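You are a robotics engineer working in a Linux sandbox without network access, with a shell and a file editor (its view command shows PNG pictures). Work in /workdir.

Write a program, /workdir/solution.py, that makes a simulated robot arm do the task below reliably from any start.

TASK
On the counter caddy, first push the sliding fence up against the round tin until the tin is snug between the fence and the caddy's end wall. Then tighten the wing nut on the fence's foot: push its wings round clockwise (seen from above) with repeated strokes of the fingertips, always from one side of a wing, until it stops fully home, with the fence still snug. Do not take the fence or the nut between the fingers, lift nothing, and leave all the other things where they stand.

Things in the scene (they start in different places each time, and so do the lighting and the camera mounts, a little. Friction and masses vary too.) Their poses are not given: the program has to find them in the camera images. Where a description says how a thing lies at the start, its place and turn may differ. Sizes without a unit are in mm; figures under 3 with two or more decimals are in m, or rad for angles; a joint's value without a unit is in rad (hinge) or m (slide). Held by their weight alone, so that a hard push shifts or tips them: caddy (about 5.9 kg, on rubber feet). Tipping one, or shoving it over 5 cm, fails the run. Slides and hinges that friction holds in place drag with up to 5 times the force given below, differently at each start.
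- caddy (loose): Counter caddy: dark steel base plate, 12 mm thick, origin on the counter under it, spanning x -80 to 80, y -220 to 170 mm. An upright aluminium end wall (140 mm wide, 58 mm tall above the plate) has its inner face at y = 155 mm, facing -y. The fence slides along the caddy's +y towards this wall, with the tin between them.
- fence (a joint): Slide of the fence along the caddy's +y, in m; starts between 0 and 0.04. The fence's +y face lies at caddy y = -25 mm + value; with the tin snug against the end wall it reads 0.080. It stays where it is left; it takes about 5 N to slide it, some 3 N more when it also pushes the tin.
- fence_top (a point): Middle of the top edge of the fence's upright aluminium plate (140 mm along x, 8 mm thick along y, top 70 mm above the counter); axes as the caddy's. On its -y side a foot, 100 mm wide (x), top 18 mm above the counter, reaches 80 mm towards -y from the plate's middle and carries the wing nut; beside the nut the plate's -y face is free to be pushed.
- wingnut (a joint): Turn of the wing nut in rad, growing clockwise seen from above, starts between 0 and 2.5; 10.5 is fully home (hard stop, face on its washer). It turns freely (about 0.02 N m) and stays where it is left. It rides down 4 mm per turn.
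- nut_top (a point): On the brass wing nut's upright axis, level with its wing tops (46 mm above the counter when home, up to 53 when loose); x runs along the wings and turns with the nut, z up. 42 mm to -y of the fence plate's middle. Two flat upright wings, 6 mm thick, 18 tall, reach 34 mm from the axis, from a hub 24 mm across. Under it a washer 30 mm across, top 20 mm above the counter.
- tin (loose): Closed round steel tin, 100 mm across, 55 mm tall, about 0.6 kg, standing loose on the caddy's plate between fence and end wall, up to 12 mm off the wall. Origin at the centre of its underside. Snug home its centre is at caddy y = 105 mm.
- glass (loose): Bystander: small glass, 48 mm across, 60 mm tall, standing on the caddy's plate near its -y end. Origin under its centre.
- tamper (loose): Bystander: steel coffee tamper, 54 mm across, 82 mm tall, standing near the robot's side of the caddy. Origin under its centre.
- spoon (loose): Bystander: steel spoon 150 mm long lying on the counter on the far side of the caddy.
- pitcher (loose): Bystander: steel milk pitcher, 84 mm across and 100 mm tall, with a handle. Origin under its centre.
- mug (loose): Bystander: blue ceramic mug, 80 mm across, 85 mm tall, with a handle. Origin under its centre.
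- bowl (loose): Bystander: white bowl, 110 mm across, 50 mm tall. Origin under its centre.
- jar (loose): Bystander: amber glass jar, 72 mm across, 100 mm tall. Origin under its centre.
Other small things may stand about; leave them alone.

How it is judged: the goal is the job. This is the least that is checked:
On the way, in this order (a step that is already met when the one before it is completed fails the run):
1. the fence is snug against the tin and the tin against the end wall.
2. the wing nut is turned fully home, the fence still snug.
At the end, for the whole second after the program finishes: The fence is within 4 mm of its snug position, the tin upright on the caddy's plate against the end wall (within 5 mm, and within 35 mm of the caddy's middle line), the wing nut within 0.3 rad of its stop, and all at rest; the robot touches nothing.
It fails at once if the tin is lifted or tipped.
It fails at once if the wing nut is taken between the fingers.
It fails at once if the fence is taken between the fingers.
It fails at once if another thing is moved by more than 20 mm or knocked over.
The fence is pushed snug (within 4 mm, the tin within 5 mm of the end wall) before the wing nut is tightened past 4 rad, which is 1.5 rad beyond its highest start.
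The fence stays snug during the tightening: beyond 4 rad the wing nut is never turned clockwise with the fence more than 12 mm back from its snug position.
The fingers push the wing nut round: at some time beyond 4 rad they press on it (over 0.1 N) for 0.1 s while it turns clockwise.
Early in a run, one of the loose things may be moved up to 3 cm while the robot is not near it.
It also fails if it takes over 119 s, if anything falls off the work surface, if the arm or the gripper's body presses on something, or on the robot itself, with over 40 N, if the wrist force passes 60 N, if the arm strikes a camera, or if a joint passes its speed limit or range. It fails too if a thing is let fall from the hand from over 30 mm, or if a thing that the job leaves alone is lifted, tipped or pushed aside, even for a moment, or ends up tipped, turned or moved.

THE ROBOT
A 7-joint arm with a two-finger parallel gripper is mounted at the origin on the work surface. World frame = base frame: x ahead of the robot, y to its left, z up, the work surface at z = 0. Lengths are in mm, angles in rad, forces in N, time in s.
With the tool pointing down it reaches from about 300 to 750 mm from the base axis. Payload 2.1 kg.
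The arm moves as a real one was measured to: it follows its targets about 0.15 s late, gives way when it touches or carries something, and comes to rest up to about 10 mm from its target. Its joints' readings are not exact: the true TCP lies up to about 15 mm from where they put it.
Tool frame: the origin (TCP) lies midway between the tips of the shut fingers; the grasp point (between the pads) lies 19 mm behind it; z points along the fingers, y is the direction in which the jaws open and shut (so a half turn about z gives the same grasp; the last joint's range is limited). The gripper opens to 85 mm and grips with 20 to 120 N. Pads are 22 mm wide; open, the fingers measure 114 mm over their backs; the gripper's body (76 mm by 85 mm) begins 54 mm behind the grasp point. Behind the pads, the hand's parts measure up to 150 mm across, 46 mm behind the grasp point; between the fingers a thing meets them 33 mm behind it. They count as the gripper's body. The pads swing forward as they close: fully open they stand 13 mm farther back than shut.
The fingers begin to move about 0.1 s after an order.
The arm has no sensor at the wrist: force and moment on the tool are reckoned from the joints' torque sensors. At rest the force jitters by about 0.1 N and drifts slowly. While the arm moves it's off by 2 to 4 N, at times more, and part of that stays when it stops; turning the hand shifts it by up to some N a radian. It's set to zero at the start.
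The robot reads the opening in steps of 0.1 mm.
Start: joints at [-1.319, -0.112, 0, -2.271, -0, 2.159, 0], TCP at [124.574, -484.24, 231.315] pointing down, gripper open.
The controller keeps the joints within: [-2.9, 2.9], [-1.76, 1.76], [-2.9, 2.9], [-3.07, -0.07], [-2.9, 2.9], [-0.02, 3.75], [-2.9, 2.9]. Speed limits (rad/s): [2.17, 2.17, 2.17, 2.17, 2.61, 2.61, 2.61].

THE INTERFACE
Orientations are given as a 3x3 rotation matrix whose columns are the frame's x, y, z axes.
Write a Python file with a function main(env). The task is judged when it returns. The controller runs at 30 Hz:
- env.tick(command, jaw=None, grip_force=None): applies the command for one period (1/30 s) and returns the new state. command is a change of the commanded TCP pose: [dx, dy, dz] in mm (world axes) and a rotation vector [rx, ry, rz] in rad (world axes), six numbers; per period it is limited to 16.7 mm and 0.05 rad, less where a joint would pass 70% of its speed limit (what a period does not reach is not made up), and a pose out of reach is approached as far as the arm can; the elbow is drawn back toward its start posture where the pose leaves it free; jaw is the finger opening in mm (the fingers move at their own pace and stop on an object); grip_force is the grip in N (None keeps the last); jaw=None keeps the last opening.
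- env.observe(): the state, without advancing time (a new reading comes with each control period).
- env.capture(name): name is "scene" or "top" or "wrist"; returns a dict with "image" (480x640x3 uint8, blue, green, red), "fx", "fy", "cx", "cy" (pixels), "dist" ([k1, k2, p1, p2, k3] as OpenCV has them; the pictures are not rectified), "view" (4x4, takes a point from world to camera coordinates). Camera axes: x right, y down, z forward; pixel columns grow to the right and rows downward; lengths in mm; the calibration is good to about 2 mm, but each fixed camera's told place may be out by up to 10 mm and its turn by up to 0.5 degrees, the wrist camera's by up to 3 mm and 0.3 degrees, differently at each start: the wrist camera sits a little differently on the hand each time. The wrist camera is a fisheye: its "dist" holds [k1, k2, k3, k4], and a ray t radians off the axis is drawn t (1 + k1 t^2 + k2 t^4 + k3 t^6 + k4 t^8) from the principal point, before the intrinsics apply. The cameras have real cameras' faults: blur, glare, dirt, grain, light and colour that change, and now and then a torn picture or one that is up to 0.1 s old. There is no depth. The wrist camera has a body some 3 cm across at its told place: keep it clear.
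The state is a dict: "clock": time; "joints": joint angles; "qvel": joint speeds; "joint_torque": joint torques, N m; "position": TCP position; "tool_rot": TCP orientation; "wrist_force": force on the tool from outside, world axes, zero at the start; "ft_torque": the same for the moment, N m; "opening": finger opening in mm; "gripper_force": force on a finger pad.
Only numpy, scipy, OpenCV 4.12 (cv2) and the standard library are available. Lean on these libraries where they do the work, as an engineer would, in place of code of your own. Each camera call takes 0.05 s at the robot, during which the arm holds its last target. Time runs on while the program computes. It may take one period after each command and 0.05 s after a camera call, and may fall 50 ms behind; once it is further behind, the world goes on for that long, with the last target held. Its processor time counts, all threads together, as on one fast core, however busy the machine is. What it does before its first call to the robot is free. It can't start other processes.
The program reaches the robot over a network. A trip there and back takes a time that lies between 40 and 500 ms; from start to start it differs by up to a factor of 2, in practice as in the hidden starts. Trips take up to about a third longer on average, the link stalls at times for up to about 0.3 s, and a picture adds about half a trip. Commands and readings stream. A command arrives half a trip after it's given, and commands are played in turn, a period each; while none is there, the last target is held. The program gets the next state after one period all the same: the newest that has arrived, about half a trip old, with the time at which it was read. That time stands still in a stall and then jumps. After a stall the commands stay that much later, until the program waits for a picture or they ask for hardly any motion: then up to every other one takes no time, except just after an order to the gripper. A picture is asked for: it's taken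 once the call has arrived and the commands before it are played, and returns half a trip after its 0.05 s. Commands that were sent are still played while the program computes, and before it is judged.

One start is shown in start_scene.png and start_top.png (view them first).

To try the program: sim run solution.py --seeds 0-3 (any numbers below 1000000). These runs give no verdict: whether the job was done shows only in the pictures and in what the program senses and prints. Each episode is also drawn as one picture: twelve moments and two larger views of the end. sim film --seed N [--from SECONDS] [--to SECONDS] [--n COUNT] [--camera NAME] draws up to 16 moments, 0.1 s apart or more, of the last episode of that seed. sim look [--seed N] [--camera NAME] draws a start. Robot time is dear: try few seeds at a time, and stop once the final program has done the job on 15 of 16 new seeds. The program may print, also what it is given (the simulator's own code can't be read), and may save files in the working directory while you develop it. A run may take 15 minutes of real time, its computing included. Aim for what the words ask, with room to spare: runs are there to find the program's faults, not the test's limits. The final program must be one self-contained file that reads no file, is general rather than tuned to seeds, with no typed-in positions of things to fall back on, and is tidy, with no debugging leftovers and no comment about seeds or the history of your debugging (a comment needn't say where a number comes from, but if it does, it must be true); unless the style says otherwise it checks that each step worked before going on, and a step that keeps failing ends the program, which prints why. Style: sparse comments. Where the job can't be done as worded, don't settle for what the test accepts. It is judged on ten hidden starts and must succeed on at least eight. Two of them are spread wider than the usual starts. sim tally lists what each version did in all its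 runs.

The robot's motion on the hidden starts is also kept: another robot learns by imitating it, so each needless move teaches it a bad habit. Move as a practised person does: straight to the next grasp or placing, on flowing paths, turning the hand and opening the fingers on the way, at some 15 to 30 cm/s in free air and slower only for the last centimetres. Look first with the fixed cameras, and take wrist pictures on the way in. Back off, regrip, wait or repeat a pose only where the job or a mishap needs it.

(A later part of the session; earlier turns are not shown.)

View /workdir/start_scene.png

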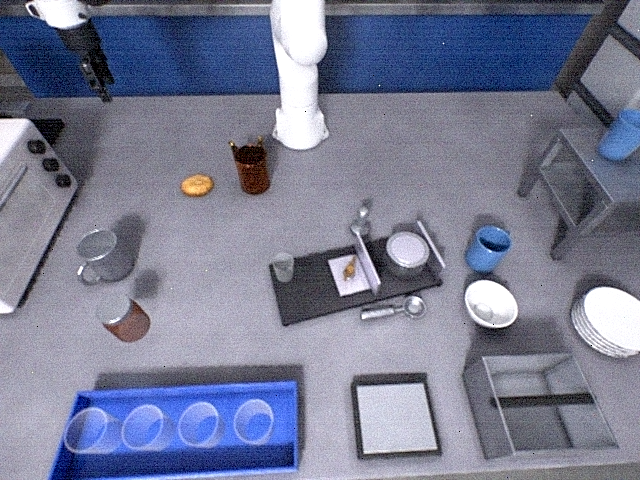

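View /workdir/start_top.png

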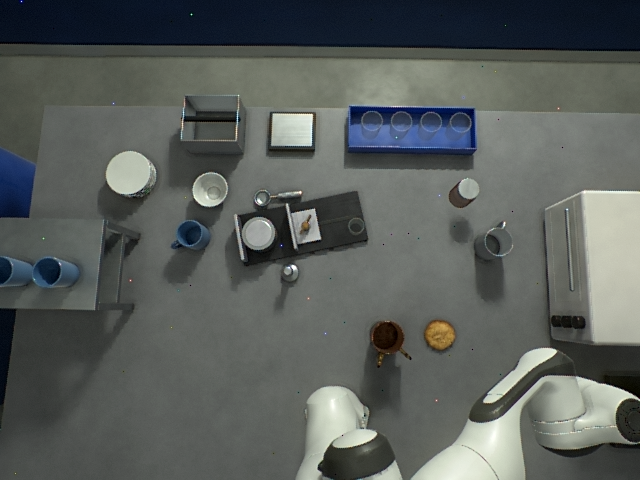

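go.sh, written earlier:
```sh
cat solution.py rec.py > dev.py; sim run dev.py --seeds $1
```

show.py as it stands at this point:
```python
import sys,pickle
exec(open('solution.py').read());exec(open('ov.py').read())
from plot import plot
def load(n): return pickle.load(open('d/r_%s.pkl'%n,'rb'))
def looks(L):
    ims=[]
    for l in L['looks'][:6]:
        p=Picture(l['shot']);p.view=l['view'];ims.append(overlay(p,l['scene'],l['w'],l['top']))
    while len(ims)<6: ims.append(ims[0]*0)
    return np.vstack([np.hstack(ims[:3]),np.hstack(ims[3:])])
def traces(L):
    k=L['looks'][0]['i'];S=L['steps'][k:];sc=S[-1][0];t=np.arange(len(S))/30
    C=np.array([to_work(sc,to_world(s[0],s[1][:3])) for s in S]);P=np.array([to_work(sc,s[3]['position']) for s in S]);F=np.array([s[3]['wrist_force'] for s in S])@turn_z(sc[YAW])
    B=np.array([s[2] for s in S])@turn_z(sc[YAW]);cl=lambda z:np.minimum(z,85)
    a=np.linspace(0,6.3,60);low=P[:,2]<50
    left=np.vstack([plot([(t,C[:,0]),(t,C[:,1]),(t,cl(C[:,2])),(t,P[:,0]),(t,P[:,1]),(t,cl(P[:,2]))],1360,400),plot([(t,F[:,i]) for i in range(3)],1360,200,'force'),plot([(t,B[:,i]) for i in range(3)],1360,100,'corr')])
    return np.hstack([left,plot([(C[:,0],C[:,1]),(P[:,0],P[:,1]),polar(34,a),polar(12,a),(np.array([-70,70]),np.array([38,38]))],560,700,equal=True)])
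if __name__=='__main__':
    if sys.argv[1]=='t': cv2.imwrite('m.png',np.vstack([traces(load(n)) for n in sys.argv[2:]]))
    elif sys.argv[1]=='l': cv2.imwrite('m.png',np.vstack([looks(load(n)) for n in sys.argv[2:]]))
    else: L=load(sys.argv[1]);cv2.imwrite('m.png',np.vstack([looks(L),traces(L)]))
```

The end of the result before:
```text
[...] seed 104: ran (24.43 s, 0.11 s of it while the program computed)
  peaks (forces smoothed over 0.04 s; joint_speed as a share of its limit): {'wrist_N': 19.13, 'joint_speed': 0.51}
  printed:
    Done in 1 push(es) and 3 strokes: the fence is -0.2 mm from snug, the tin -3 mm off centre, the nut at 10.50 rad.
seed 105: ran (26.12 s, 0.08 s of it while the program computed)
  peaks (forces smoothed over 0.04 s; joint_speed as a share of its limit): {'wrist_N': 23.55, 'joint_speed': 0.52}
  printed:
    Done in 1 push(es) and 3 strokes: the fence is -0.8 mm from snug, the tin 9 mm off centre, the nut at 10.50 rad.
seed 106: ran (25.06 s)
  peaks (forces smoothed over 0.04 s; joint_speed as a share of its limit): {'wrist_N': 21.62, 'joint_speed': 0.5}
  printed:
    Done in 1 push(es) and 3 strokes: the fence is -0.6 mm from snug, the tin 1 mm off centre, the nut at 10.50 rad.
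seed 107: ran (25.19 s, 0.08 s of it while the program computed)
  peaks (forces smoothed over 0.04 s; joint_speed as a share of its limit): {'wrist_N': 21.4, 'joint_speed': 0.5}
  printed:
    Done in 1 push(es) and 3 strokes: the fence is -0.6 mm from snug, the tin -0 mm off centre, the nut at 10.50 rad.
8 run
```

```bash
cd /workdir; sim run solution.py --seeds 108-115 | grep -v "drawn\|printed"; sim tally | tail -3; python3 - <<'E'
import cv2,glob,numpy as np
ims=[]
for s in range(100,116):
    f=sorted(glob.glob('pics/film_*_%d.png'%s))[-1];im=cv2.imread(f)[675:1000,60:540].copy();cv2.putText(im,str(s),(5,20),0,.7,(0,255,255),2);ims.append(im)
cv2.imwrite('m.png',np.vstack([np.hstack(ims[i:i+4]) for i in range(0,16,4)]))
E
```

View /workdir/m.png

```text
seed 108: ran (25.92 s, 0.05 s of it while the program computed)
  peaks (forces smoothed over 0.04 s; joint_speed as a share of its limit): {'wrist_N': 24.44, 'joint_speed': 0.5}
    Done in 1 push(es) and 3 strokes: the fence is -0.5 mm from snug, the tin -3 mm off centre, the nut at 10.50 rad.
seed 109: ran (26.67 s, 0.06 s of it while the program computed)
  peaks (forces smoothed over 0.04 s; joint_speed as a share of its limit): {'wrist_N': 25.53, 'joint_speed': 0.52}
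    Done in 1 push(es) and 3 strokes: the fence is -0.5 mm from snug, the tin -9 mm off centre, the nut at 10.50 rad.
seed 110: ran (24.91 s, 0.07 s of it while the program computed)
  peaks (forces smoothed over 0.04 s; joint_speed as a share of its limit): {'wrist_N': 21.29, 'joint_speed': 0.5}
    Done in 1 push(es) and 3 strokes: the fence is -0.2 mm from snug, the tin -7 mm off centre, the nut at 10.50 rad.
seed 111: ran (24.97 s)
  peaks (forces smoothed over 0.04 s; joint_speed as a share of its limit): {'wrist_N': 21.48, 'joint_speed': 0.49}
    Done in 1 push(es) and 3 strokes: the fence is -2.0 mm from snug, the tin 5 mm off centre, the nut at 10.50 rad.
seed 112: ran (31.17 s, 0.14 s of it while the program computed)
  peaks (forces smoothed over 0.04 s; joint_speed as a share of its limit): {'wrist_N': 23.98, 'joint_speed': 0.53}
    Done in 2 push(es) and 3 strokes: the fence is -0.3 mm from snug, the tin -8 mm off centre, the nut at 10.50 rad.
seed 113: ran (24.57 s, 0.07 s of it while the program computed)
  peaks (forces smoothed over 0.04 s; joint_speed as a share of its limit): {'wrist_N': 22.54, 'joint_speed': 0.53}
    Done in 1 push(es) and 3 strokes: the fence is 0.4 mm from snug, the tin -1 mm off centre, the nut at 10.50 rad.
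seed 114: ran (31.47 s, 0.17 s of it while the program computed)
  peaks (forces smoothed over 0.04 s; joint_speed as a share of its limit): {'wrist_N': 20.81, 'joint_speed': 0.48}
    Done in 1 push(es) and 4 strokes: the fence is -0.1 mm from snug, the tin 2 mm off centre, the nut at 10.50 rad.
seed 115: ran (25.07 s)
  peaks (forces smoothed over 0.04 s; joint_speed as a share of its limit): {'wrist_N': 18.78, 'joint_speed': 0.5}
    Done in 1 push(es) and 3 strokes: the fence is -0.4 mm from snug, the tin -12 mm off centre, the nut at 10.49 rad.
8 run
version 6, dev.py: 6 runs, on seeds 4-9; peak wrist force 29 N, highest fall 0 mm, largest shift of a thing to be left alone 0 mm
version 7, dev.py: 1 runs, on seeds 10; peak wrist force 25 N, highest fall 0 mm, largest shift of a thing to be left alone 0 mm
version 8, solution.py as it stands: 16 runs, on seeds 100-115; peak wrist force 28 N, highest fall 0 mm, largest shift of a thing to be left alone 10 mm
```

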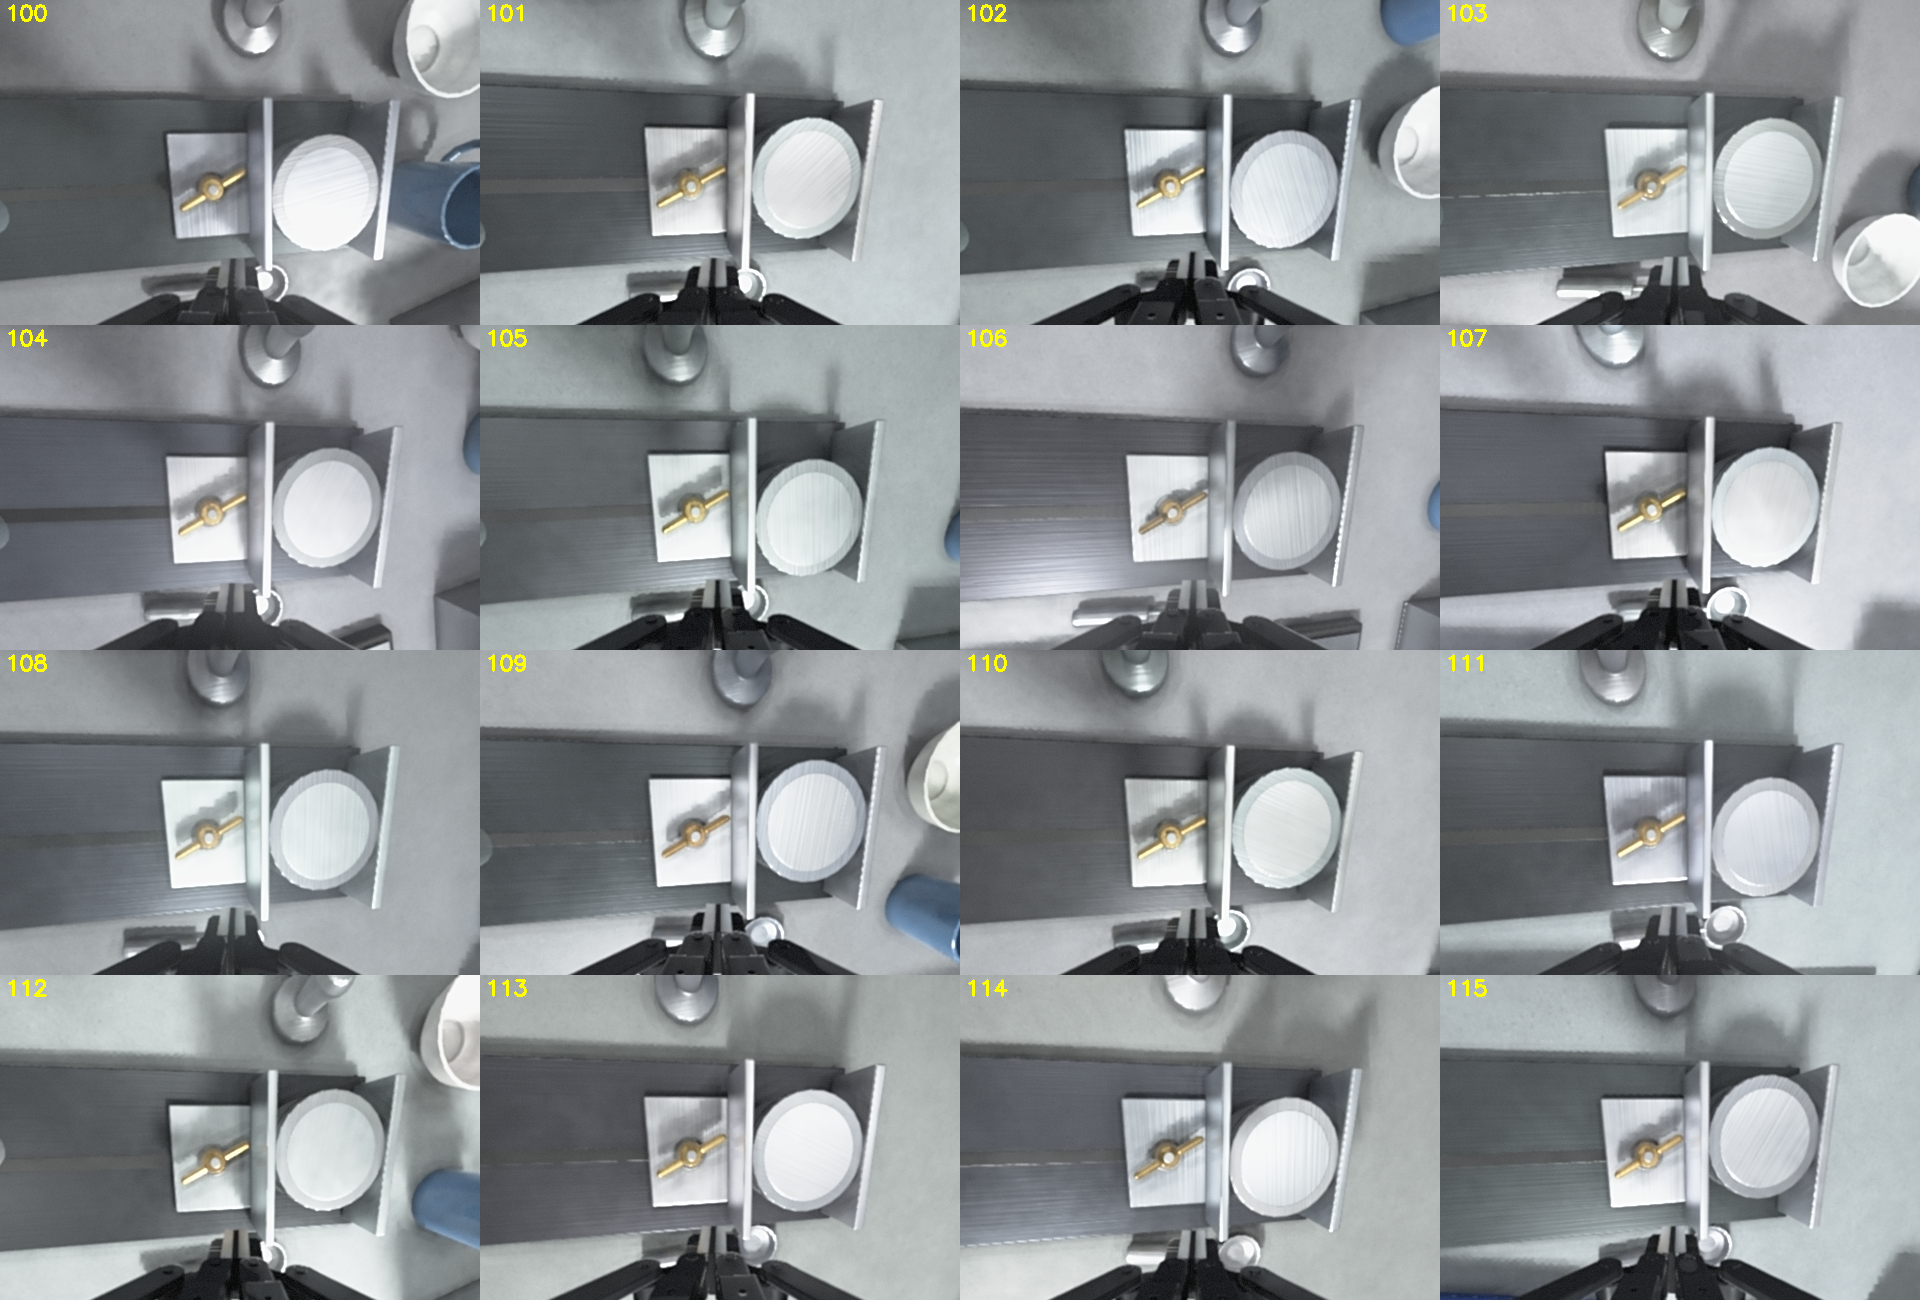

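```bash
cd /workdir; sh go.sh 112-112 | grep -v drawn;  sim tally | tail -2; echo >> rec.py; echo "# b" >> rec.py; sh go.sh 114-114 | grep -v drawn; sim tally | tail -2
python3 - <<'E'
import cv2,glob,numpy as np
ims=[]
for s in range(100,116):
    f=sorted(glob.glob('pics/film_*_%d.png'%s))[-1];im=cv2.imread(f);a=im[:225,:300];b=im[450:675,900:1200]
    d=np.dstack([a.mean(2),b.mean(2),b.mean(2)]).astype(np.uint8)[50:200,20:300];d=cv2.resize(d,None,fx=1.7,fy=1.7,interpolation=cv2.INTER_CUBIC);cv2.putText(d,str(s),(5,20),0,.7,(0,255,255),2);ims.append(d)
cv2.imwrite('m.png',np.vstack([np.hstack(ims[i:i+4]) for i in range(0,16,4)]))
E
```

View /workdir/m.png

```text
seed 112: ran (30.88 s, 0.11 s of it while the program computed)
  peaks (forces smoothed over 0.04 s; joint_speed as a share of its limit): {'wrist_N': 23.49, 'joint_speed': 0.53}
  printed:
      3.2 loc [477.9  90.6   3.6] [-0.323 -0.004 -0.013] [33.2 -8.8 -9.6] [0.88 0.83 0.5  1.  ] w 76.8 b 0.83 [ 1.  -0.5] moved 20
    press False past stop 14.6 lead 23.6 force 14.0 [54.1 42.6 43.9]
      8.2 tra [477.3  90.6   3. ] [-0.315 -0.002 -0.017] [-3.4 -6.6 -1.1] [0.48 0.89 0.   0.2 ] w 84.7 b 0.39 [ 1.  -0.4] moved 3
      9.6 loc [492.7 135.9   5.4] [-0.323 -0.006 -0.016] [ 25.1  -8.3 -24.9] [1.   0.95 1.   1.  ] w 76.6 b 0.83 [ 1.  -0.5] moved 19
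    press True past stop 1.9 lead 29.5 force 20.0 [53.9 29.9 44. ]
     14.4 tra [492.7 136.4   4.9] [-0.311 -0.001 -0.03 ] [-0.9 -6.5  1.9] [0.75 0.83 0.8  0.9 ] w 76.5 b 0.87 [ 1.  -0.5] moved 1
     18.9 tra [492.9 136.3   4.6] [-0.307 -0.003 -0.036] [-0.8 -6.5  1.9] [1.   0.65 0.   0.  ] w -39.9 b 0.65 [ 1.  -0.5] moved 0
     23.6 tra [492.8 136.3   4.6] [-0.306 -0.005 -0.036] [-1.  -6.5  1.9] [1.  0.6 0.  0. ] w -39.4 b 0.66 [ 1.  -0.5] moved 0
    press True past stop 5.1 lead 16.7 force 9.4 [-24.5  21.7  33. ]
     28.9 tra [492.  136.8   4. ] [-0.325 -0.001 -0.037] [-0.4 -8.   1.2] [0.8  0.84 0.9  1.  ] w -61.8 b 0.79 [ 1.  -0.5] moved 1
    Done in 2 push(es) and 3 strokes: the fence is -0.4 mm from snug, the tin -8 mm off centre, the nut at 10.50 rad.
    d/r_1886.pkl
1 run
version 8, solution.py as it stands: 16 runs, on seeds 100-115; peak wrist force 28 N, highest fall 0 mm, largest shift of a thing to be left alone 10 mm
version 9, dev.py: 1 runs, on seeds 112; peak wrist force 24 N, highest fall 0 mm, largest shift of a thing to be left alone 0 mm
seed 114: ran (31.42 s, 0.12 s of it while the program computed)
  peaks (forces smoothed over 0.04 s; joint_speed as a share of its limit): {'wrist_N': 20.81, 'joint_speed': 0.48}
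  printed:
      2.6 loc [ 473.1 -174.1    0.2] [ 0.153 -0.019  0.005] [65.5  1.4 -3.3] [0.84 0.67 0.78 1.  ] w -14.5 b 0.82 [-0.8 -0.5] moved 21
    press True past stop 3.5 lead 37.8 force 20.4 [62.  31.5 41.3]
      7.7 tra [ 473.7 -173.2   -0.1] [ 0.168 -0.017  0.004] [-10.5   0.3   6.9] [0.64 0.6  0.   0.42] w -12.6 b 0.79 [-0.8 -0.6] moved 11
      7.7 tra [ 473.2 -173.3   -0. ] [ 0.165 -0.021  0.002] [ 5.6 -0.1  8. ] [0.52 0.67 0.   0.4 ] w -54.7 b 0.19 [-0.8 -0.5] moved 5
      7.7 tra [ 473.3 -173.5    0. ] [ 0.165 -0.02   0.005] [5.4 1.4 5.6] [0.57 0.78 0.   0.18] w -54.8 b 0.19 [-0.8 -0.5] moved 5
     10.4 loc [ 472.1 -163.2    0.8] [ 0.168 -0.014 -0.   ] [-0.6  1.9  0.9] [0.8  0.76 0.9  1.  ] w -14.3 b 0.84 [-0.8 -0.5] moved 12
     14.6 tra [ 471.3 -163.2    0.7] [ 0.183 -0.015 -0.004] [-2.7  1.9  0.9] [0.92 0.6  0.   0.  ] w -51.7 b 0.61 [-0.8 -0.5] moved 2
     19.2 tra [ 471.1 -163.3    0.6] [ 0.188 -0.016 -0.008] [-3.   1.9  0.9] [0.92 0.68 0.   0.  ] w -52.4 b 0.60 [-0.8 -0.5] moved 0
     23.7 tra [ 470.9 -163.3    0.6] [ 0.189 -0.017 -0.012] [-3.1  1.9  0.9] [0.92 0.74 0.   0.  ] w -52.0 b 0.62 [-0.8 -0.5] moved 0
    press True past stop 2.0 lead 20.5 force 4.2 [-25.9  20.   32.7]
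     29.2 tra [ 471.1 -162.6    0.2] [ 0.171 -0.012 -0.012] [-0.1  2.5  1.1] [0.76 0.61 0.9  1.  ] w -61.4 b 0.78 [-0.8 -0.5] moved 2
    Done in 1 push(es) and 4 strokes: the fence is -0.1 mm from snug, the tin 2 mm off centre, the nut at 10.50 rad.
    d/r_457.pkl
1 run
version 9, dev.py: 1 runs, on seeds 112; peak wrist force 24 N, highest fall 0 mm, largest shift of a thing to be left alone 0 mm
version 10, dev.py: 1 runs, on seeds 114; peak wrist force 21 N, highest fall 0 mm, largest shift of a thing to be left alone 10 mm
```

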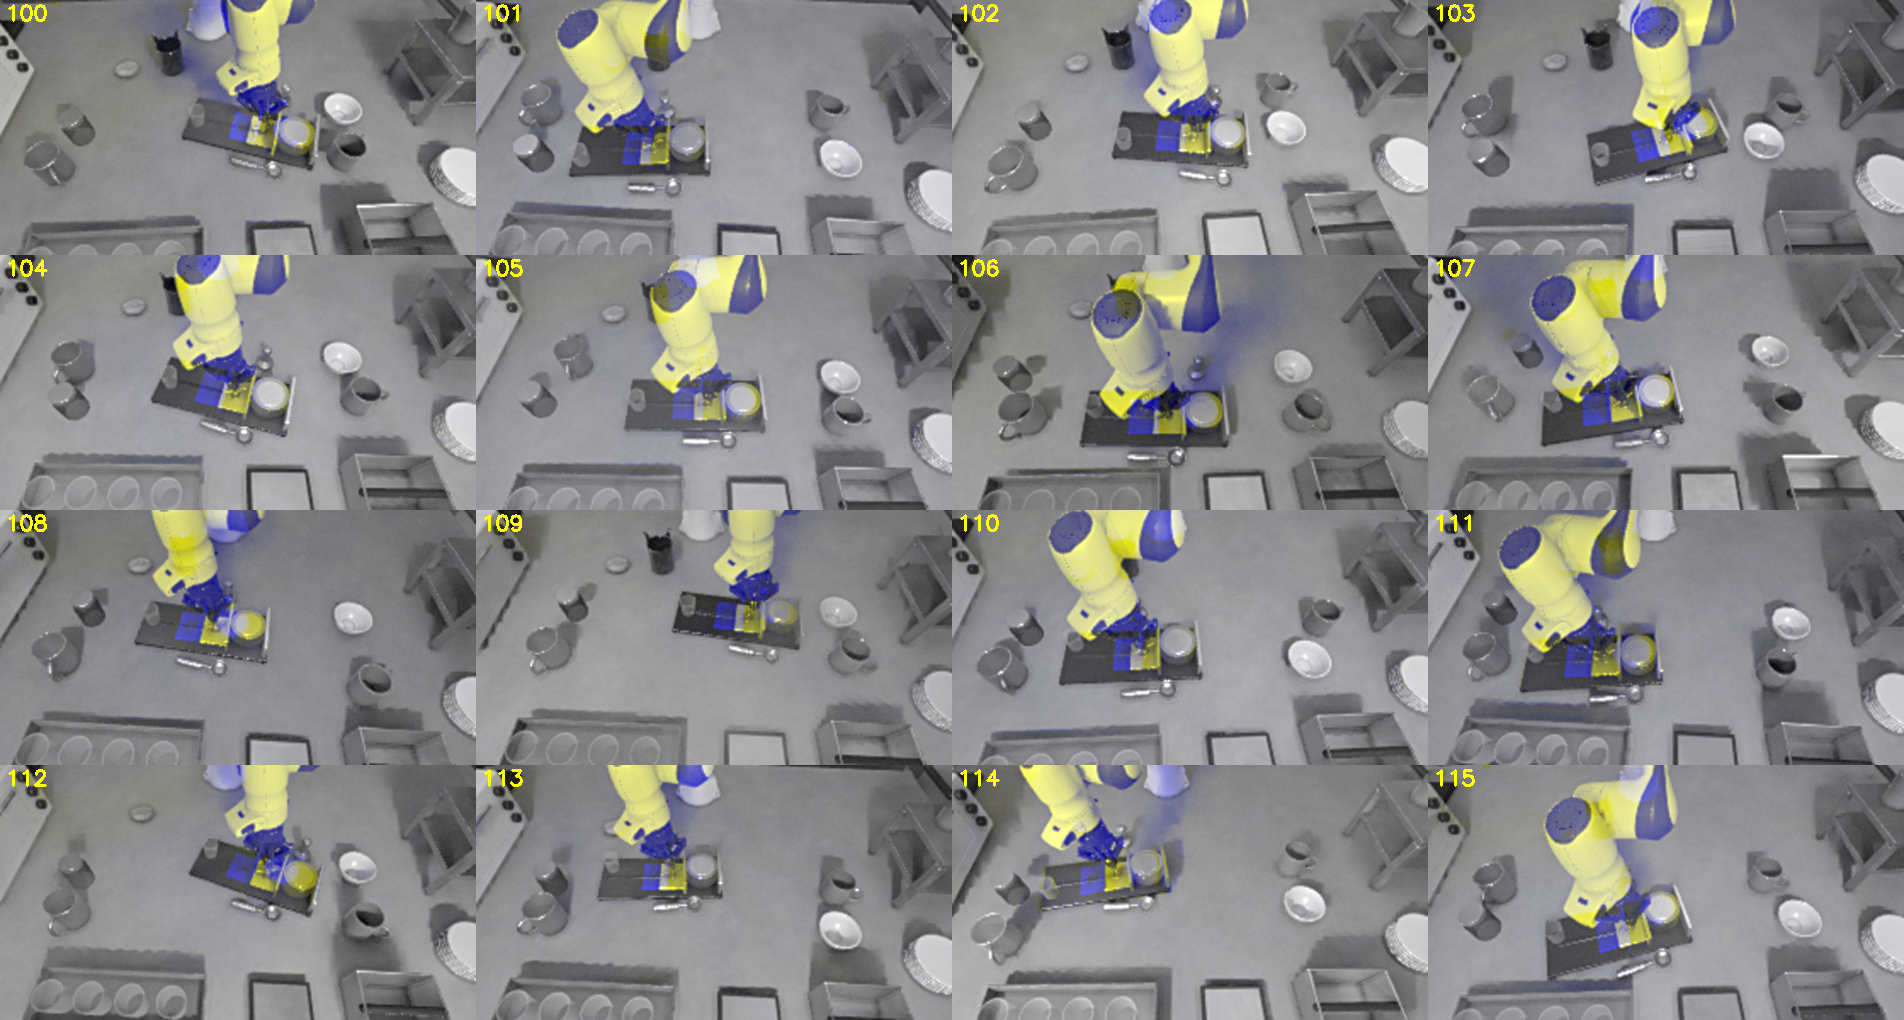

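```bash
cd /workdir; cat > t9.py <<'E'
import sys;sys.argv=sys.argv[:1]
exec(open('show.py').read().split("if __name__")[0])
import glob
rows=[]
def pushplot(n):
    L=load(n);i,j=L['marks'][0];S=L['steps'][i-5:j+18];sc=S[10][0];t=np.arange(len(S))/30
    C=np.array([to_work(sc,to_world(s[0],s[1][:3])) for s in S]);P=np.array([to_work(sc,s[3]['position']) for s in S]);F=np.array([s[3]['wrist_force'] for s in S])@turn_z(sc[YAW]);F-=F[:8].mean(0)
    return plot([(t,np.maximum(C[:,1],-10)),(t,np.maximum(P[:,1],-10)),(t,-F[:,1]),(t,F[:,2]),(t,F[:,0])],640,360,n)
if __name__=='__main__':
    ns=['457','2390','1916','309','1671','1386','3087','3805','193']
    P=[pushplot(n) for n in ns]
    L=load('1886');ims=[]
    for l in L['looks'][:3]:
        p=Picture(l['shot']);p.view=l['view'];ims.append(overlay(p,l['scene'],l['w'],l['top']))
    cv2.imwrite('m.png',np.vstack([np.hstack(P[i:i+3]) for i in(0,3,6)]+[np.hstack(ims)]))
E
python3 t9.py
```

View /workdir/m.png

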